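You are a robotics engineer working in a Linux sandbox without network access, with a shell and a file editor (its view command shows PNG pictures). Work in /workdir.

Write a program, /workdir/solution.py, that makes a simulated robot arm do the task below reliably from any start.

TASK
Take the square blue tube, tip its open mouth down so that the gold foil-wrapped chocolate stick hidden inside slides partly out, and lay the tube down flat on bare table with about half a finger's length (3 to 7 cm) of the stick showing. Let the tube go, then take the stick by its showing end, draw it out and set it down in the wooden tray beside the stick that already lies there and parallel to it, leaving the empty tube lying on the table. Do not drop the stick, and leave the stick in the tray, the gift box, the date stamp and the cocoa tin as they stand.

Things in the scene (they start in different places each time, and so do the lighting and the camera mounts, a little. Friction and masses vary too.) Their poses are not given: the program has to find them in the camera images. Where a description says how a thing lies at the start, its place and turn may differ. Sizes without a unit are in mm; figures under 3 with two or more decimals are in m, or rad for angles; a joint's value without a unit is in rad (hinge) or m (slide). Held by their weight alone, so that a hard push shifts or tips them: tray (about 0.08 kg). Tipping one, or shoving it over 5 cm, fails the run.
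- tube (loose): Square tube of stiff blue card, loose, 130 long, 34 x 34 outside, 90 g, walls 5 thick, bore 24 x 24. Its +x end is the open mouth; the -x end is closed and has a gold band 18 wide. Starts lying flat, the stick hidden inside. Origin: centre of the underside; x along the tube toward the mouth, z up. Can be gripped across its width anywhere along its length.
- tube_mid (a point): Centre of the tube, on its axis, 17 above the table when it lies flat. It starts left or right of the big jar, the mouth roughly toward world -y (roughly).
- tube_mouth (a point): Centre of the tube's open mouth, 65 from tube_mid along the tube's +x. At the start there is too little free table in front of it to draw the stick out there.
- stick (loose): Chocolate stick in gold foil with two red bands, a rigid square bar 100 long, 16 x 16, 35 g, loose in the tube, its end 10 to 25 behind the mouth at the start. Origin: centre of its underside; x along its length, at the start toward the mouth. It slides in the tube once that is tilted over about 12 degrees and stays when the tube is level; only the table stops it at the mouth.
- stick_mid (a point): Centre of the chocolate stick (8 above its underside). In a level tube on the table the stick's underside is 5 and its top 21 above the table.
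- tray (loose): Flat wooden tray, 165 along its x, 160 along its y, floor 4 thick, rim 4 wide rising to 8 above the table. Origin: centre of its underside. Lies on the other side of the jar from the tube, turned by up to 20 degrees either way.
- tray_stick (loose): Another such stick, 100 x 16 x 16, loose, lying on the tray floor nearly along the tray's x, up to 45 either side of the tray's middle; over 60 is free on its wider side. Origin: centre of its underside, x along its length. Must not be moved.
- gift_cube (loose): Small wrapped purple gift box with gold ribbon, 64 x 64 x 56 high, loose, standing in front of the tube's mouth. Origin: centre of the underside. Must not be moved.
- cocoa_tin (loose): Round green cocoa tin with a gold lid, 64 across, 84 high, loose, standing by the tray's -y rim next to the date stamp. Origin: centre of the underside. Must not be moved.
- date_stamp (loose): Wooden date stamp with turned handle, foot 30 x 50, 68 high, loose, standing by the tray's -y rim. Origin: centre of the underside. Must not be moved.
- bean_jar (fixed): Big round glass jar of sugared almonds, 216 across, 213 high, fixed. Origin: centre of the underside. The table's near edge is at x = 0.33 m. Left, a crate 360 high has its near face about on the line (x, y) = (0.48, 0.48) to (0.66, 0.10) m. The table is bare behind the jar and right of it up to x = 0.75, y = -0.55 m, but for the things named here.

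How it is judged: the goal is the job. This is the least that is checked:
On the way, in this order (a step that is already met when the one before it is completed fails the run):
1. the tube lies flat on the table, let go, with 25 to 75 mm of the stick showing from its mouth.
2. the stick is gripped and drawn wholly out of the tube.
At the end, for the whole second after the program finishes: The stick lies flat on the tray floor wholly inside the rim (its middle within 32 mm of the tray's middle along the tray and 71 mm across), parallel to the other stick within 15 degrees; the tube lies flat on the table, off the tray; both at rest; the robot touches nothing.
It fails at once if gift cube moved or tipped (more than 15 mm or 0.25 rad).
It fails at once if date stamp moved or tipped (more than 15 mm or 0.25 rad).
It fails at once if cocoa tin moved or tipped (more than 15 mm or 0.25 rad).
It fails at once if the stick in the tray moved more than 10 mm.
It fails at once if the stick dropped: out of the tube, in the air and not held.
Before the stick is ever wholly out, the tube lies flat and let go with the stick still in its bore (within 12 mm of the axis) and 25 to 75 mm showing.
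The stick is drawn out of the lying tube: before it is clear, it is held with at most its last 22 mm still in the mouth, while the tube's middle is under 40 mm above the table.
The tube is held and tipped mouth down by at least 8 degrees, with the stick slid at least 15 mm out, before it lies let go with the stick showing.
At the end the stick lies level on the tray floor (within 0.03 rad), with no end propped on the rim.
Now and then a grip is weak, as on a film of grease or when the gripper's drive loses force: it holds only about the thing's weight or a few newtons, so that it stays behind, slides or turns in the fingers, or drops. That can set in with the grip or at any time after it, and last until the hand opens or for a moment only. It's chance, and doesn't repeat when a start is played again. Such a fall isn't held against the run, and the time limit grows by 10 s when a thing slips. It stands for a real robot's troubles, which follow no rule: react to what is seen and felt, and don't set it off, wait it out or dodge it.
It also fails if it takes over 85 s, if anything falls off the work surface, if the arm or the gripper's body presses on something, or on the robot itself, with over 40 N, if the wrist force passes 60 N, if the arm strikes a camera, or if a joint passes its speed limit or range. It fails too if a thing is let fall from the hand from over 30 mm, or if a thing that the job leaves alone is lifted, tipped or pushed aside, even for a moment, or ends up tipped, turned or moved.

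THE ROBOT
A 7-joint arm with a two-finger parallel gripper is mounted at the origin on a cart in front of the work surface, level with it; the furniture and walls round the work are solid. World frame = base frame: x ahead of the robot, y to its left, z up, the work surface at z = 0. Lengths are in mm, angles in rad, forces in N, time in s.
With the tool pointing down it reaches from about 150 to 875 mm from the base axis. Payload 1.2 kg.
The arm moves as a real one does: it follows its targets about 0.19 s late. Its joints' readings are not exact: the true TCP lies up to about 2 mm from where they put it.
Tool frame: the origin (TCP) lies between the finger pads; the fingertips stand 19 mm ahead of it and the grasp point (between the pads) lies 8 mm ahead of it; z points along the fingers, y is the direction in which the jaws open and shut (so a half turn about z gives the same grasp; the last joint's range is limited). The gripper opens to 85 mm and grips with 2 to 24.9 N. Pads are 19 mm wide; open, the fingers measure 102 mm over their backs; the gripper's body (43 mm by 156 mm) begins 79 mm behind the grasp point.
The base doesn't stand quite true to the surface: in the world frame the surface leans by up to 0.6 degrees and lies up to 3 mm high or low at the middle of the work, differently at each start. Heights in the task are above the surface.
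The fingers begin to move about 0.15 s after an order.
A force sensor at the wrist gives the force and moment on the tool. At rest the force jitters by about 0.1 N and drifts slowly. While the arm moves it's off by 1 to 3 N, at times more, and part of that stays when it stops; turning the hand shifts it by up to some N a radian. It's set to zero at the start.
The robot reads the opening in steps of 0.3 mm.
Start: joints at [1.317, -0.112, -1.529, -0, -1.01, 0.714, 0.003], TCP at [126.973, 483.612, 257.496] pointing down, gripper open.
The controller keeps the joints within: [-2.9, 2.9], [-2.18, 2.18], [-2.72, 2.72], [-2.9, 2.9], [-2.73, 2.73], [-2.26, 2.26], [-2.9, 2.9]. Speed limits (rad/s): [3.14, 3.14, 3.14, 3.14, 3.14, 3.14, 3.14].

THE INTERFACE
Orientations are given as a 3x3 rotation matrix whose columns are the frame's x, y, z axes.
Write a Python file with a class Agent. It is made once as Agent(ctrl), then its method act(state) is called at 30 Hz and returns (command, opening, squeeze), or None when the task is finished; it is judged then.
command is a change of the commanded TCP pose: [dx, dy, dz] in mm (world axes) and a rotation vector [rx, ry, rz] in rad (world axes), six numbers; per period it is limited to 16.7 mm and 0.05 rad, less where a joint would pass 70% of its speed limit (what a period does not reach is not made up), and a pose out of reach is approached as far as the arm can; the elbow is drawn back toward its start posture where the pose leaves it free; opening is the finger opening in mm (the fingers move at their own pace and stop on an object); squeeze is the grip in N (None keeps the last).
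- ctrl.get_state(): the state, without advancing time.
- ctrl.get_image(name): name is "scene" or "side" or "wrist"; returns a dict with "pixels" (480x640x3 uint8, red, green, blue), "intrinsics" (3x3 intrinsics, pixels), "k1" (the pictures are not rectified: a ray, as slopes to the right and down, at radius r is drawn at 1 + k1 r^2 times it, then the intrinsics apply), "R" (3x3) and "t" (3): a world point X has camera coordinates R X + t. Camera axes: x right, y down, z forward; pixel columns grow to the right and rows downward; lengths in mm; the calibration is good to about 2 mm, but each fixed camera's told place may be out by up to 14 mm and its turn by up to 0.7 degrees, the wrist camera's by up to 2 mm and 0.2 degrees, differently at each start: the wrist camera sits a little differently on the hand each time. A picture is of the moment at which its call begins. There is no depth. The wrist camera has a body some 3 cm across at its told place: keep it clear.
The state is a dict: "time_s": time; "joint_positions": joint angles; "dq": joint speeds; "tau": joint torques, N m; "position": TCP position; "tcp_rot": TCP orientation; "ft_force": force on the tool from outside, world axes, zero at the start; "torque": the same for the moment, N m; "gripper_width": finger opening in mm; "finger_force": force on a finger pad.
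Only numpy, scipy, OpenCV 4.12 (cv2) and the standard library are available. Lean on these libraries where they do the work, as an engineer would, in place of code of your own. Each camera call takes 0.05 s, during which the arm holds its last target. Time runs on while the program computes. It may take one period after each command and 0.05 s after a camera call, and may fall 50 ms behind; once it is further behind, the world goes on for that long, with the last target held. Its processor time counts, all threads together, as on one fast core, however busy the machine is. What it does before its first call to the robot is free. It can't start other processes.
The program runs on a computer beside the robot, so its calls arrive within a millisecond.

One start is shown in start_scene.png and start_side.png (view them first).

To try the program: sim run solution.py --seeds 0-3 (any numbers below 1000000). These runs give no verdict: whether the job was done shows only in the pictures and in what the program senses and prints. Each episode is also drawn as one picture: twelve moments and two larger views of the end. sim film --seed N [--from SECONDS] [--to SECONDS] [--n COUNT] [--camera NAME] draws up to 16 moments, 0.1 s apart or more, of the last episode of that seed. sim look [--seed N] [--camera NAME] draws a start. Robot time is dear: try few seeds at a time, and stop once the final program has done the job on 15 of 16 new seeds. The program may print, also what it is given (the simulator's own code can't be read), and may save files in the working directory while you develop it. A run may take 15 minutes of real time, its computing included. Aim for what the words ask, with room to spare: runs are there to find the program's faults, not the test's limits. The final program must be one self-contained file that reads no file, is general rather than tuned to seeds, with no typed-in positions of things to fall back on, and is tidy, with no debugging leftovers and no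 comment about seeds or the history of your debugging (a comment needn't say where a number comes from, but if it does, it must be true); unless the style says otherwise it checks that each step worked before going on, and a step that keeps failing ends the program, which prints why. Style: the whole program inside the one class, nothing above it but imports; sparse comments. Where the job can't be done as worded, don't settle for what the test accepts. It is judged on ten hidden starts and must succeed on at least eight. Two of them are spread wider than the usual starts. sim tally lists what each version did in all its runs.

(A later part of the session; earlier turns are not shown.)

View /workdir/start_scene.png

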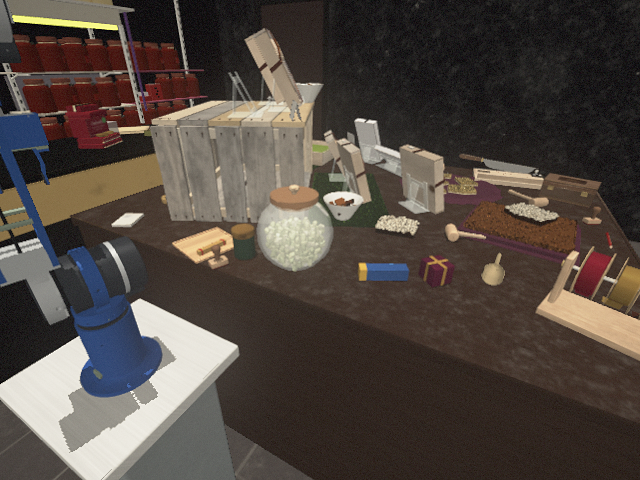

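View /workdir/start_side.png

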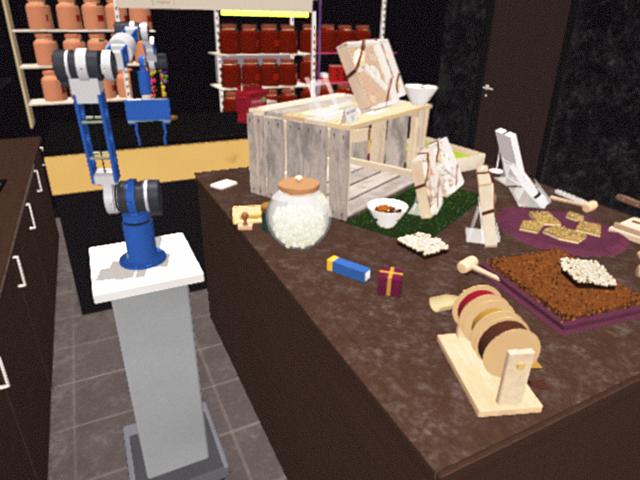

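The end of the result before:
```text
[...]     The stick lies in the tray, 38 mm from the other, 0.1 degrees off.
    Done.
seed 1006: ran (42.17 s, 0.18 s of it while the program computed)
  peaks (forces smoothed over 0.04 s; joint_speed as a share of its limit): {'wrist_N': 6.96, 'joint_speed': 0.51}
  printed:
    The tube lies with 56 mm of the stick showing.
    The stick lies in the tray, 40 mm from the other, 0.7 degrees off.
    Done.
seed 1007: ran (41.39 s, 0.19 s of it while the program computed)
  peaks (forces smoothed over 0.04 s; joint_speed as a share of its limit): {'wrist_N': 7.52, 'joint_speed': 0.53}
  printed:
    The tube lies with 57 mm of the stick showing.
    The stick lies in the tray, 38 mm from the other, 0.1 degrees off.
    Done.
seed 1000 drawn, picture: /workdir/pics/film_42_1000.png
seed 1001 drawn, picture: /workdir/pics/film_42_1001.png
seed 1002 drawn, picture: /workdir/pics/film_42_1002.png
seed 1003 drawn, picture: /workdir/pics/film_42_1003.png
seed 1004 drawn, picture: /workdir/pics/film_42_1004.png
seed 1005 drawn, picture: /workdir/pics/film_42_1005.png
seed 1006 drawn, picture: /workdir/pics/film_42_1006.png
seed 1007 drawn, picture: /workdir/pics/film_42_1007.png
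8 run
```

```bash
cd /workdir; sim run solution.py --seeds 1008-1015 | grep -v -E 'drawn|printed'; python3 - <<'E'
import cv2,glob,numpy as np
for name,r in (('m.png',range(1000,1008)),('m2.png',range(1008,1016))):
    O=[]
    for s in r:
        im=cv2.imread(glob.glob(f'pics/film_*_{s}.png')[-1])
        a=cv2.resize(im[85:150,60:250],(660,225),interpolation=cv2.INTER_CUBIC);b=cv2.resize(im[535:600,960:1150],(660,225),interpolation=cv2.INTER_CUBIC)
        o=np.hstack([np.vstack([a,b]),im[675:,160:500]]);o=(255*(o/255)**.7).astype(np.uint8);cv2.putText(o,str(s),(5,215),0,.8,(0,255,255),2);O.append(o)
    cv2.imwrite(name,np.vstack([np.hstack(O[k:k+2]) for k in range(0,8,2)]))
E
```

View /workdir/m.png

View /workdir/m2.png

```text
seed 1008: ran (43.69 s, 0.21 s of it while the program computed)
  peaks (forces smoothed over 0.04 s; joint_speed as a share of its limit): {'wrist_N': 6.28, 'joint_speed': 0.49}
    The tube lies with 57 mm of the stick showing.
    The stick is still in the tube; trying again.
    The stick lies in the tray, 39 mm from the other, 0.2 degrees off.
    Done.
seed 1009: ran (41.5 s, 0.12 s of it while the program computed)
  peaks (forces smoothed over 0.04 s; joint_speed as a share of its limit): {'wrist_N': 6.28, 'joint_speed': 0.65}
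    The tube lies with 58 mm of the stick showing.
    The stick lies in the tray, 40 mm from the other, 0.2 degrees off.
    Done.
seed 1010: ran (41.88 s, 0.18 s of it while the program computed)
  peaks (forces smoothed over 0.04 s; joint_speed as a share of its limit): {'wrist_N': 8.81, 'joint_speed': 0.5}
    The tube lies with 56 mm of the stick showing.
    The stick lies in the tray, 42 mm from the other, 0.2 degrees off.
    Done.
seed 1011: ran (41.78 s, 0.15 s of it while the program computed)
  peaks (forces smoothed over 0.04 s; joint_speed as a share of its limit): {'wrist_N': 8.53, 'joint_speed': 0.5}
    The tube lies with 58 mm of the stick showing.
    The stick lies in the tray, 40 mm from the other, 0.1 degrees off.
    Done.
seed 1012: ran (42.48 s, 0.15 s of it while the program computed)
  peaks (forces smoothed over 0.04 s; joint_speed as a share of its limit): {'wrist_N': 6.91, 'joint_speed': 0.62}
    The tube lies with 54 mm of the stick showing.
    The stick lies in the tray, 40 mm from the other, 0.1 degrees off.
    Done.
seed 1013: ran (40.39 s, 0.14 s of it while the program computed)
  peaks (forces smoothed over 0.04 s; joint_speed as a share of its limit): {'wrist_N': 7.12, 'joint_speed': 0.67}
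    The tube lies with 57 mm of the stick showing.
    The stick lies in the tray, 41 mm from the other, 0.3 degrees off.
    Done.
seed 1014: ran (41.86 s, 0.14 s of it while the program computed)
  peaks (forces smoothed over 0.04 s; joint_speed as a share of its limit): {'wrist_N': 7.83, 'joint_speed': 0.52}
    The tube lies with 56 mm of the stick showing.
    The stick lies in the tray, 39 mm from the other, 0.1 degrees off.
    Done.
seed 1015: ran (43.04 s, 0.17 s of it while the program computed)
  peaks (forces smoothed over 0.04 s; joint_speed as a share of its limit): {'wrist_N': 7.09, 'joint_speed': 0.52}
    The tube lies with 53 mm of the stick showing.
    The stick lies in the tray, 41 mm from the other, 0.1 degrees off.
    Done.
8 run
```

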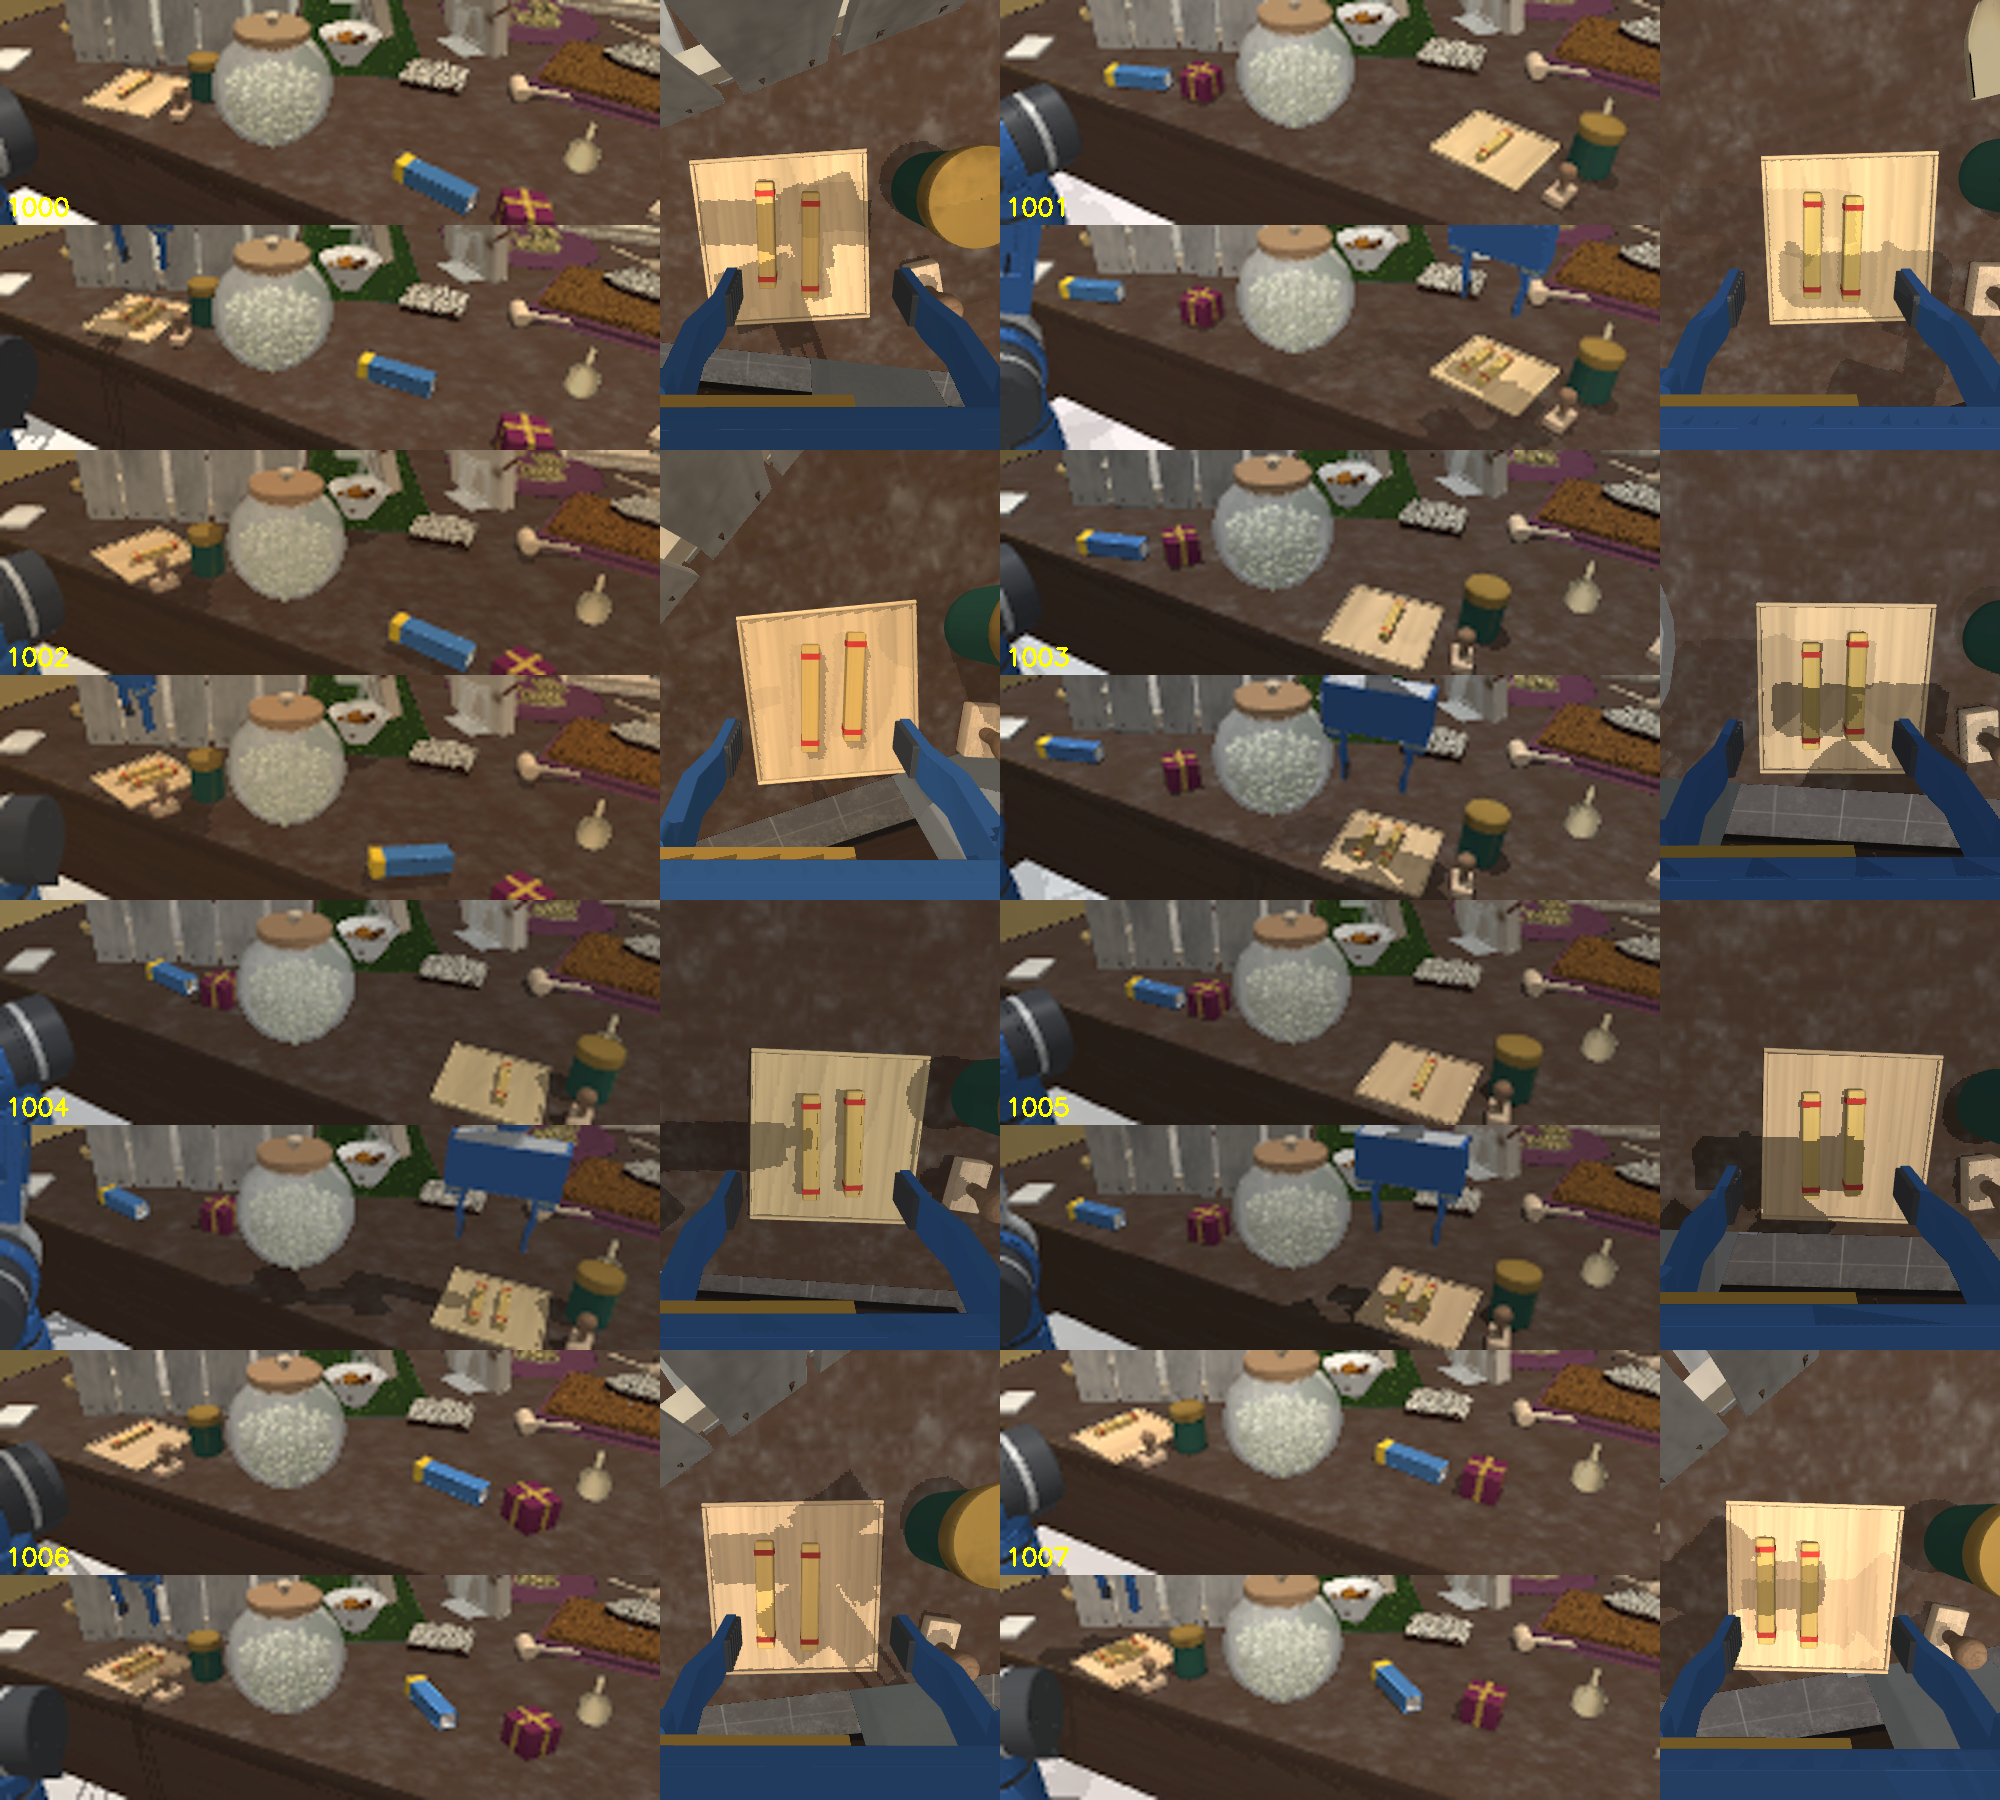

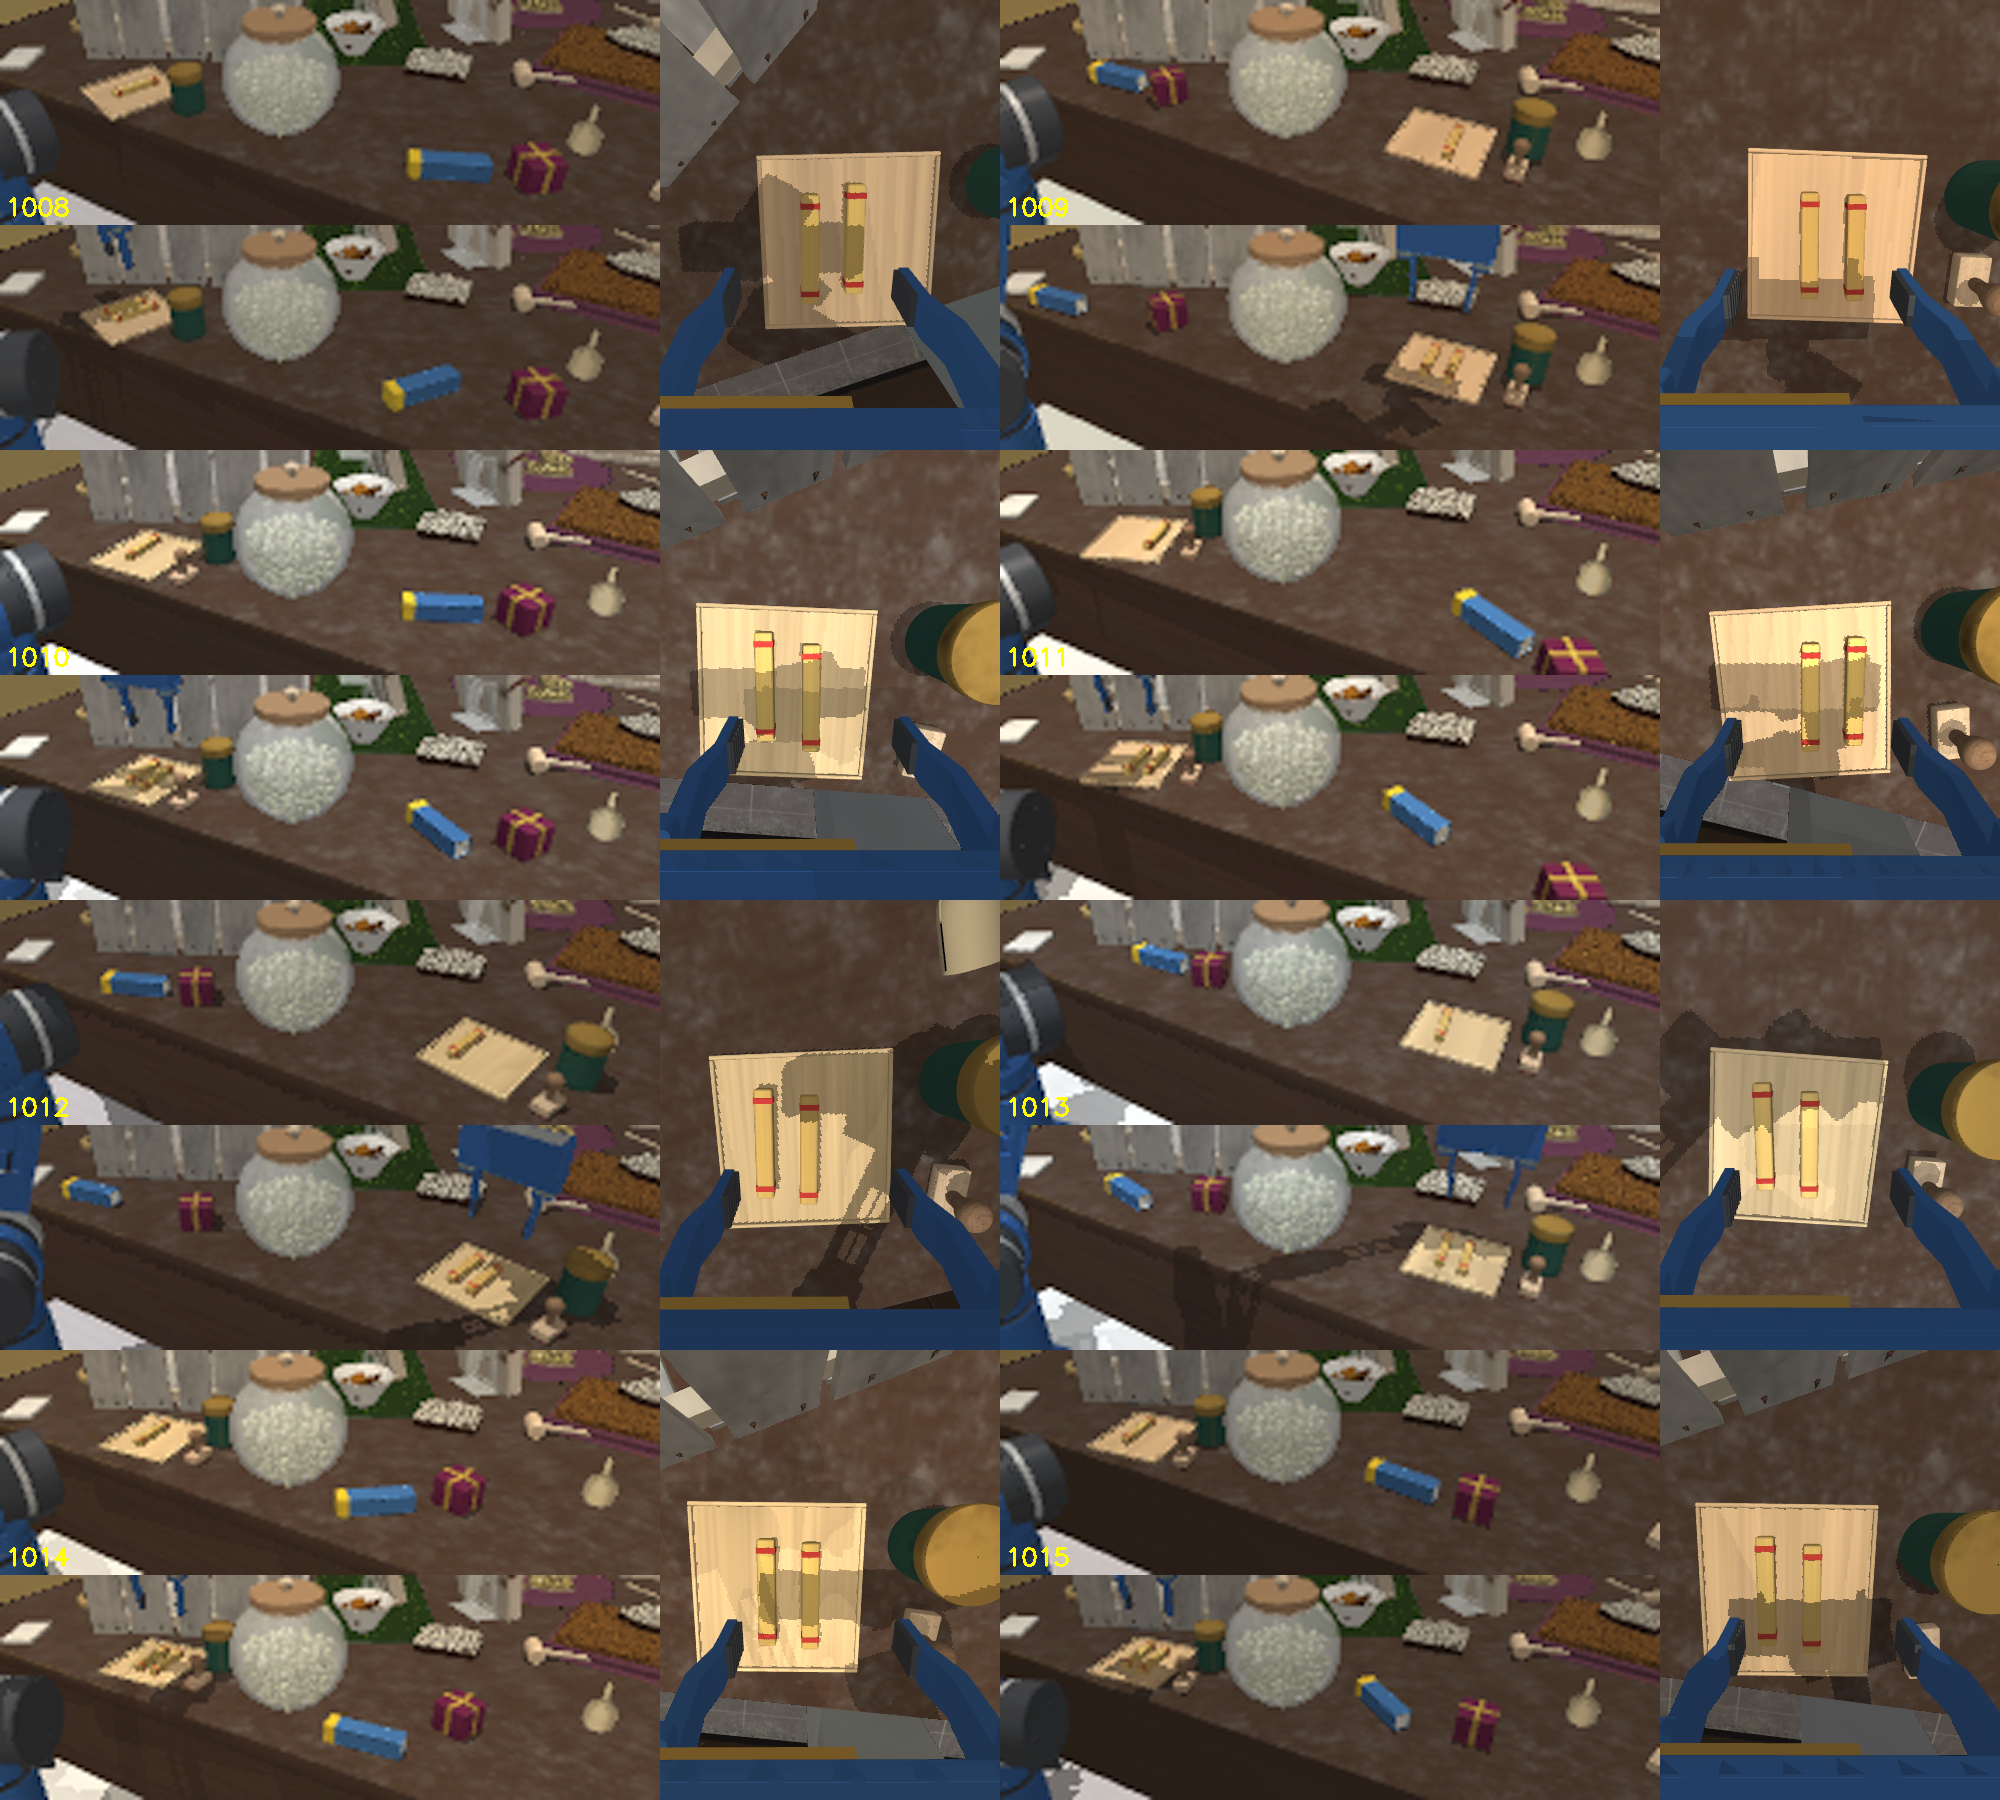

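```bash
cd /workdir; a=$(sim film --seed 1008 --from 28 --to 34 --n 12 --camera wrist | grep -o '/work.*png'); b=$(sim film --seed 1009 --from 26 --to 27.5 --n 4 --camera wrist| grep -o '/work.*png'); python3 -c "
import cv2,numpy as np
I=[cv2.imread(f) for f in ('$a','$b')];I=[cv2.resize(i,None,fx=1600/i.shape[1],fy=1600/i.shape[1]) for i in I]
cv2.imwrite('m.png',(255*(np.vstack(I)/255)**.6).astype(np.uint8))"; sim tally | tail -30; grep -n '#' solution.py; wc -l solution.py
```

View /workdir/m.png

```text
versions 1-6: 13 runs
version 7, dev.py: 3 runs, on seeds 3,5,7; peak wrist force 8 N, highest fall 0 mm, largest shift of a thing to be left alone 0 mm
version 8, dev.py: 1 runs, on seeds 8; peak wrist force 7 N, highest fall 184 mm, largest shift of a thing to be left alone 0 mm
version 9, dev.py: 1 runs, on seeds 9; peak wrist force 18 N, highest fall 7 mm, largest shift of a thing to be left alone 0 mm
version 10, dev.py: 1 runs, on seeds 12; peak wrist force 8 N, highest fall 53 mm, largest shift of a thing to be left alone 0 mm
version 11, dev.py: 1 runs, on seeds 8; peak wrist force 7 N, highest fall 202 mm, largest shift of a thing to be left alone 0 mm
version 12, dev.py: 1 runs, on seeds 9; peak wrist force 10 N, highest fall 32 mm, largest shift of a thing to be left alone 0 mm
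version 13, dev.py: 1 runs, on seeds 8; peak wrist force 7 N, highest fall 200 mm, largest shift of a thing to be left alone 0 mm
version 14, dev.py: 1 runs, on seeds 8; peak wrist force 13 N, highest fall 184 mm, largest shift of a thing to be left alone 0 mm
version 15, dev.py: 1 runs, on seeds 8; peak wrist force 7 N, highest fall 200 mm, largest shift of a thing to be left alone 0 mm
version 16, dev.py: 5 runs, on seeds 15,18,20,32,38; peak wrist force 0 N, highest fall 0 mm, largest shift of a thing to be left alone 0 mm
version 17, dev.py: 5 runs, on seeds 15,18,20,32,38; peak wrist force 8 N, highest fall 1 mm, largest shift of a thing to be left alone 0 mm
version 18, solution.py as it stands: 16 runs, on seeds 1000-1015; peak wrist force 9 N, highest fall 0 mm, largest shift of a thing to be left alone 0 mm
31:    BAND = 40          # stick's middle to each red band
32:    SHOW = 56          # just over half, so the stick can be held near its balance point
33:    TUBE_GRIP = 10     # ahead of the middle: a tube that turns in the fingers goes mouth up
34:    STICK_GRIP = 9     # ahead of the stick's middle
35:    LEAN = -0.1        # hand's pitch relative to the stick; keeps the camera off the crate
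37:    YIELDING = 6       # a grip that lets a thing settle flat as it is set down
46:        self.posts = {}    # obstacles as upright cylinders (x, y, radius, height)
64:    # The job
189:        # Tipped quickly, the stick gathers enough speed to skid on across the table.
284:        # The lowest points allow for a stick that swings down in the fingers.
293:            # A slanting stick is swung down flat about its low end.
336:    # Gripping
368:    # Motion
450:    # Planning
488:        # The tray together with the strip where the stamp and the tin stand.
572:    # Vision
781:    # Geometry
813 solution.py
```

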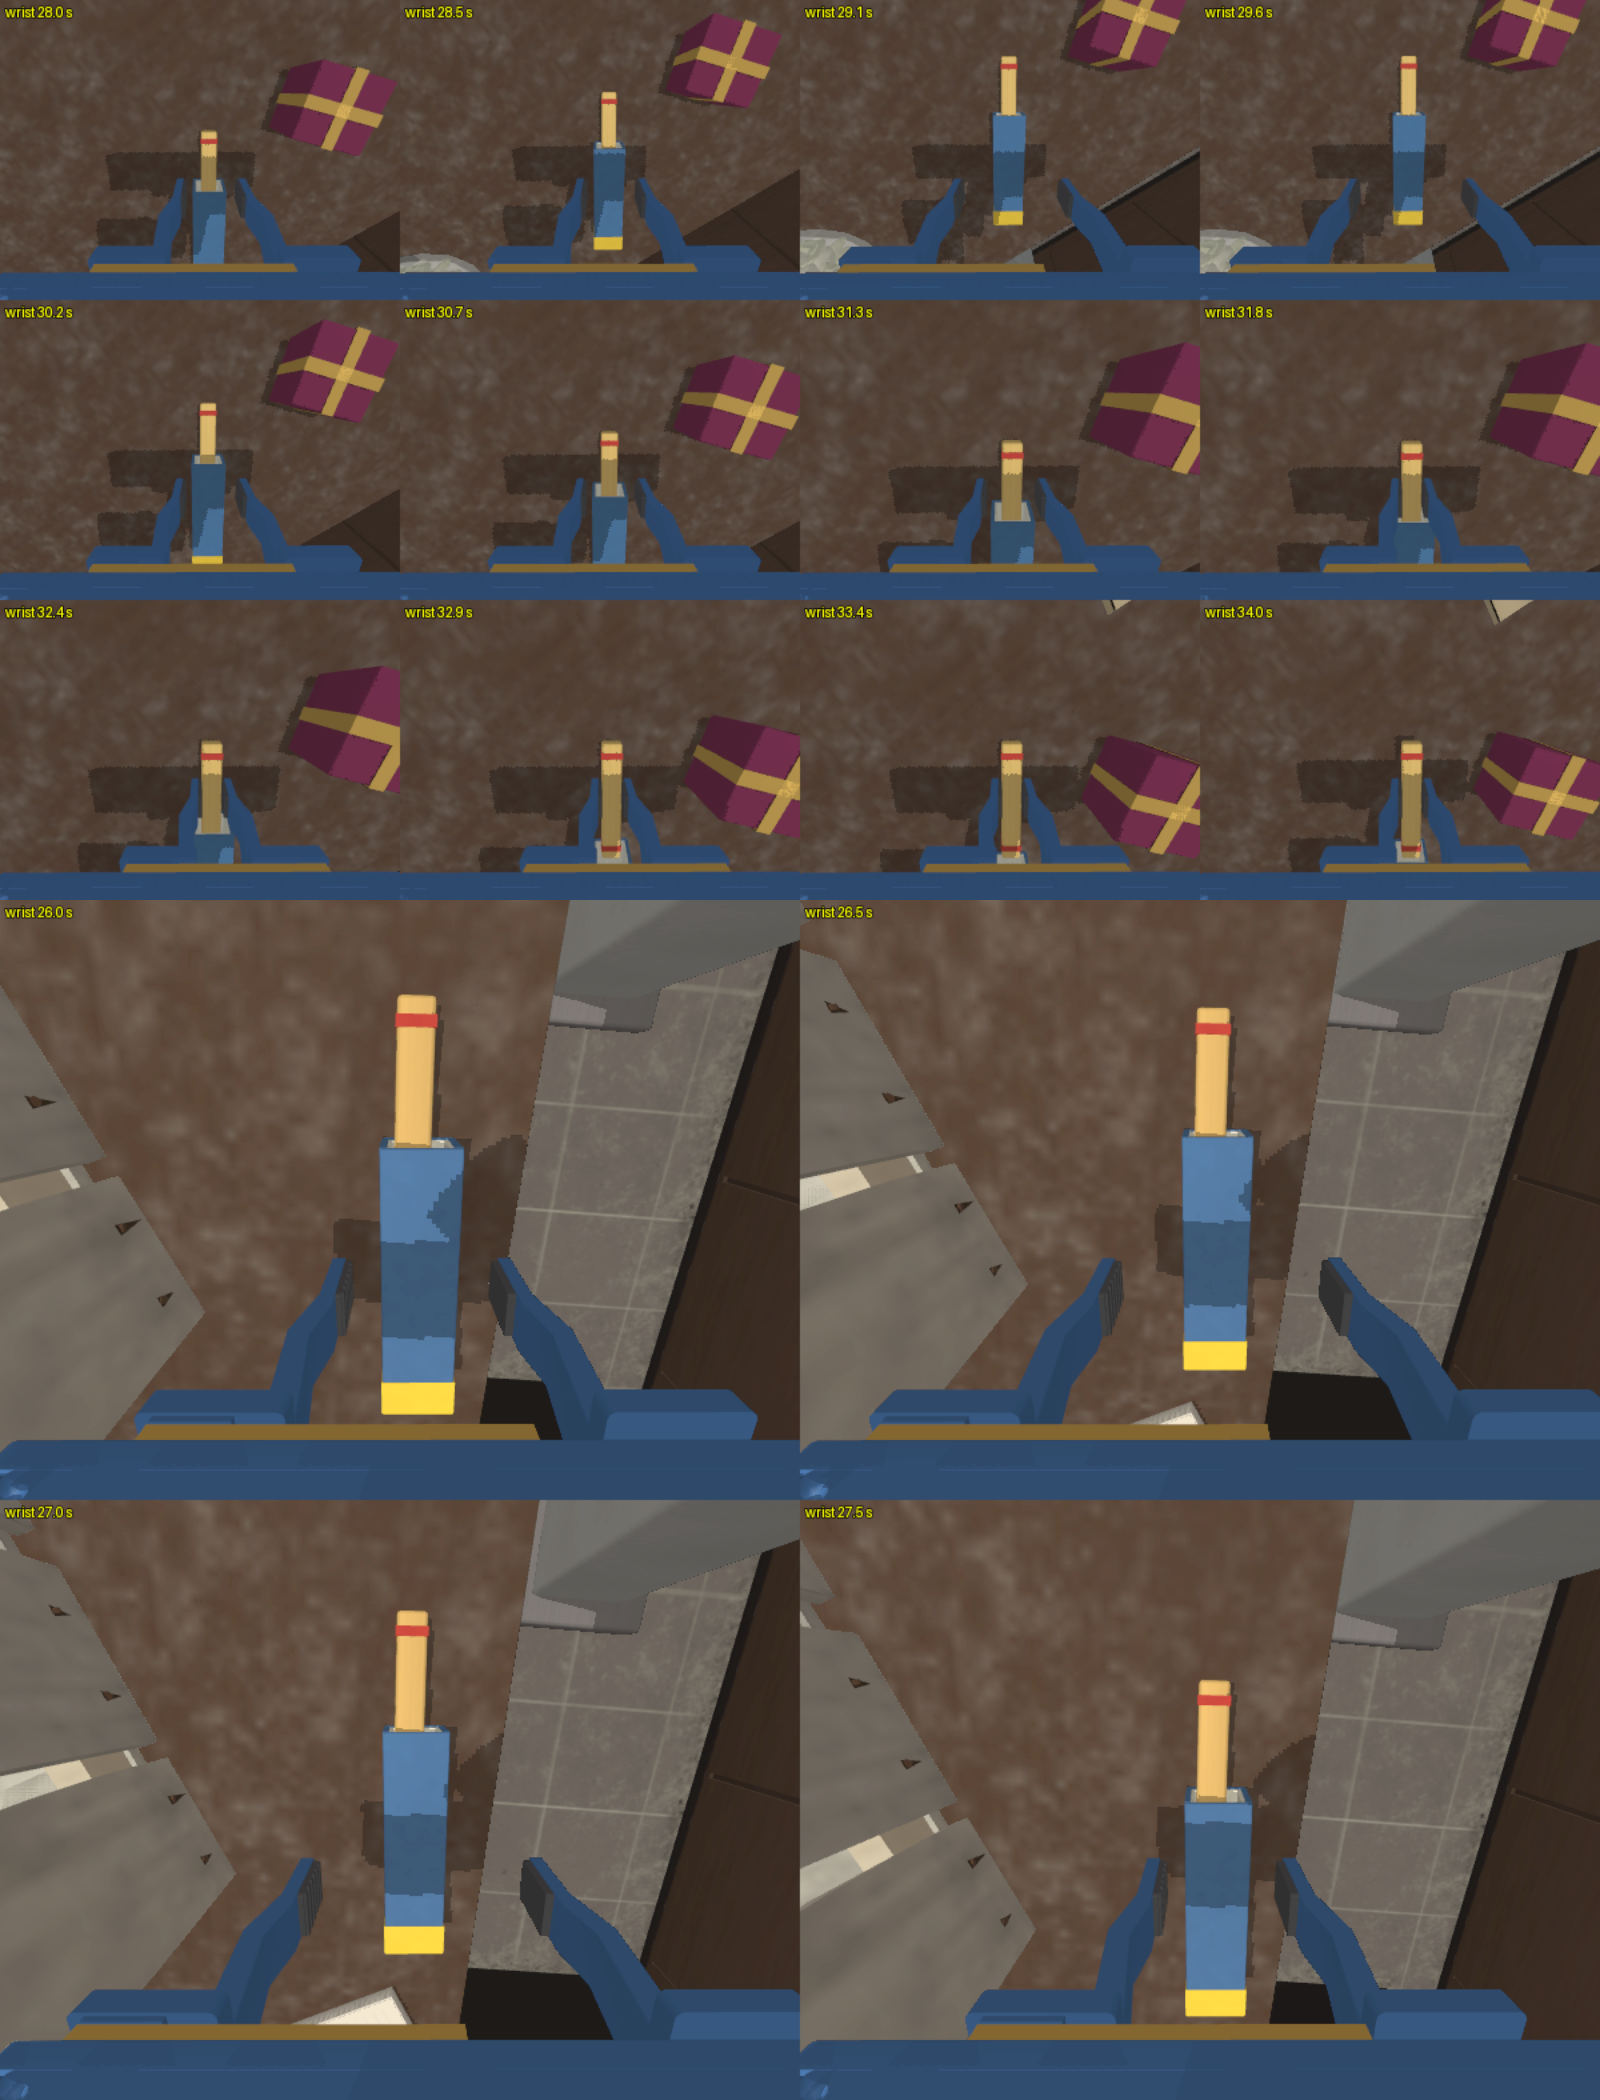

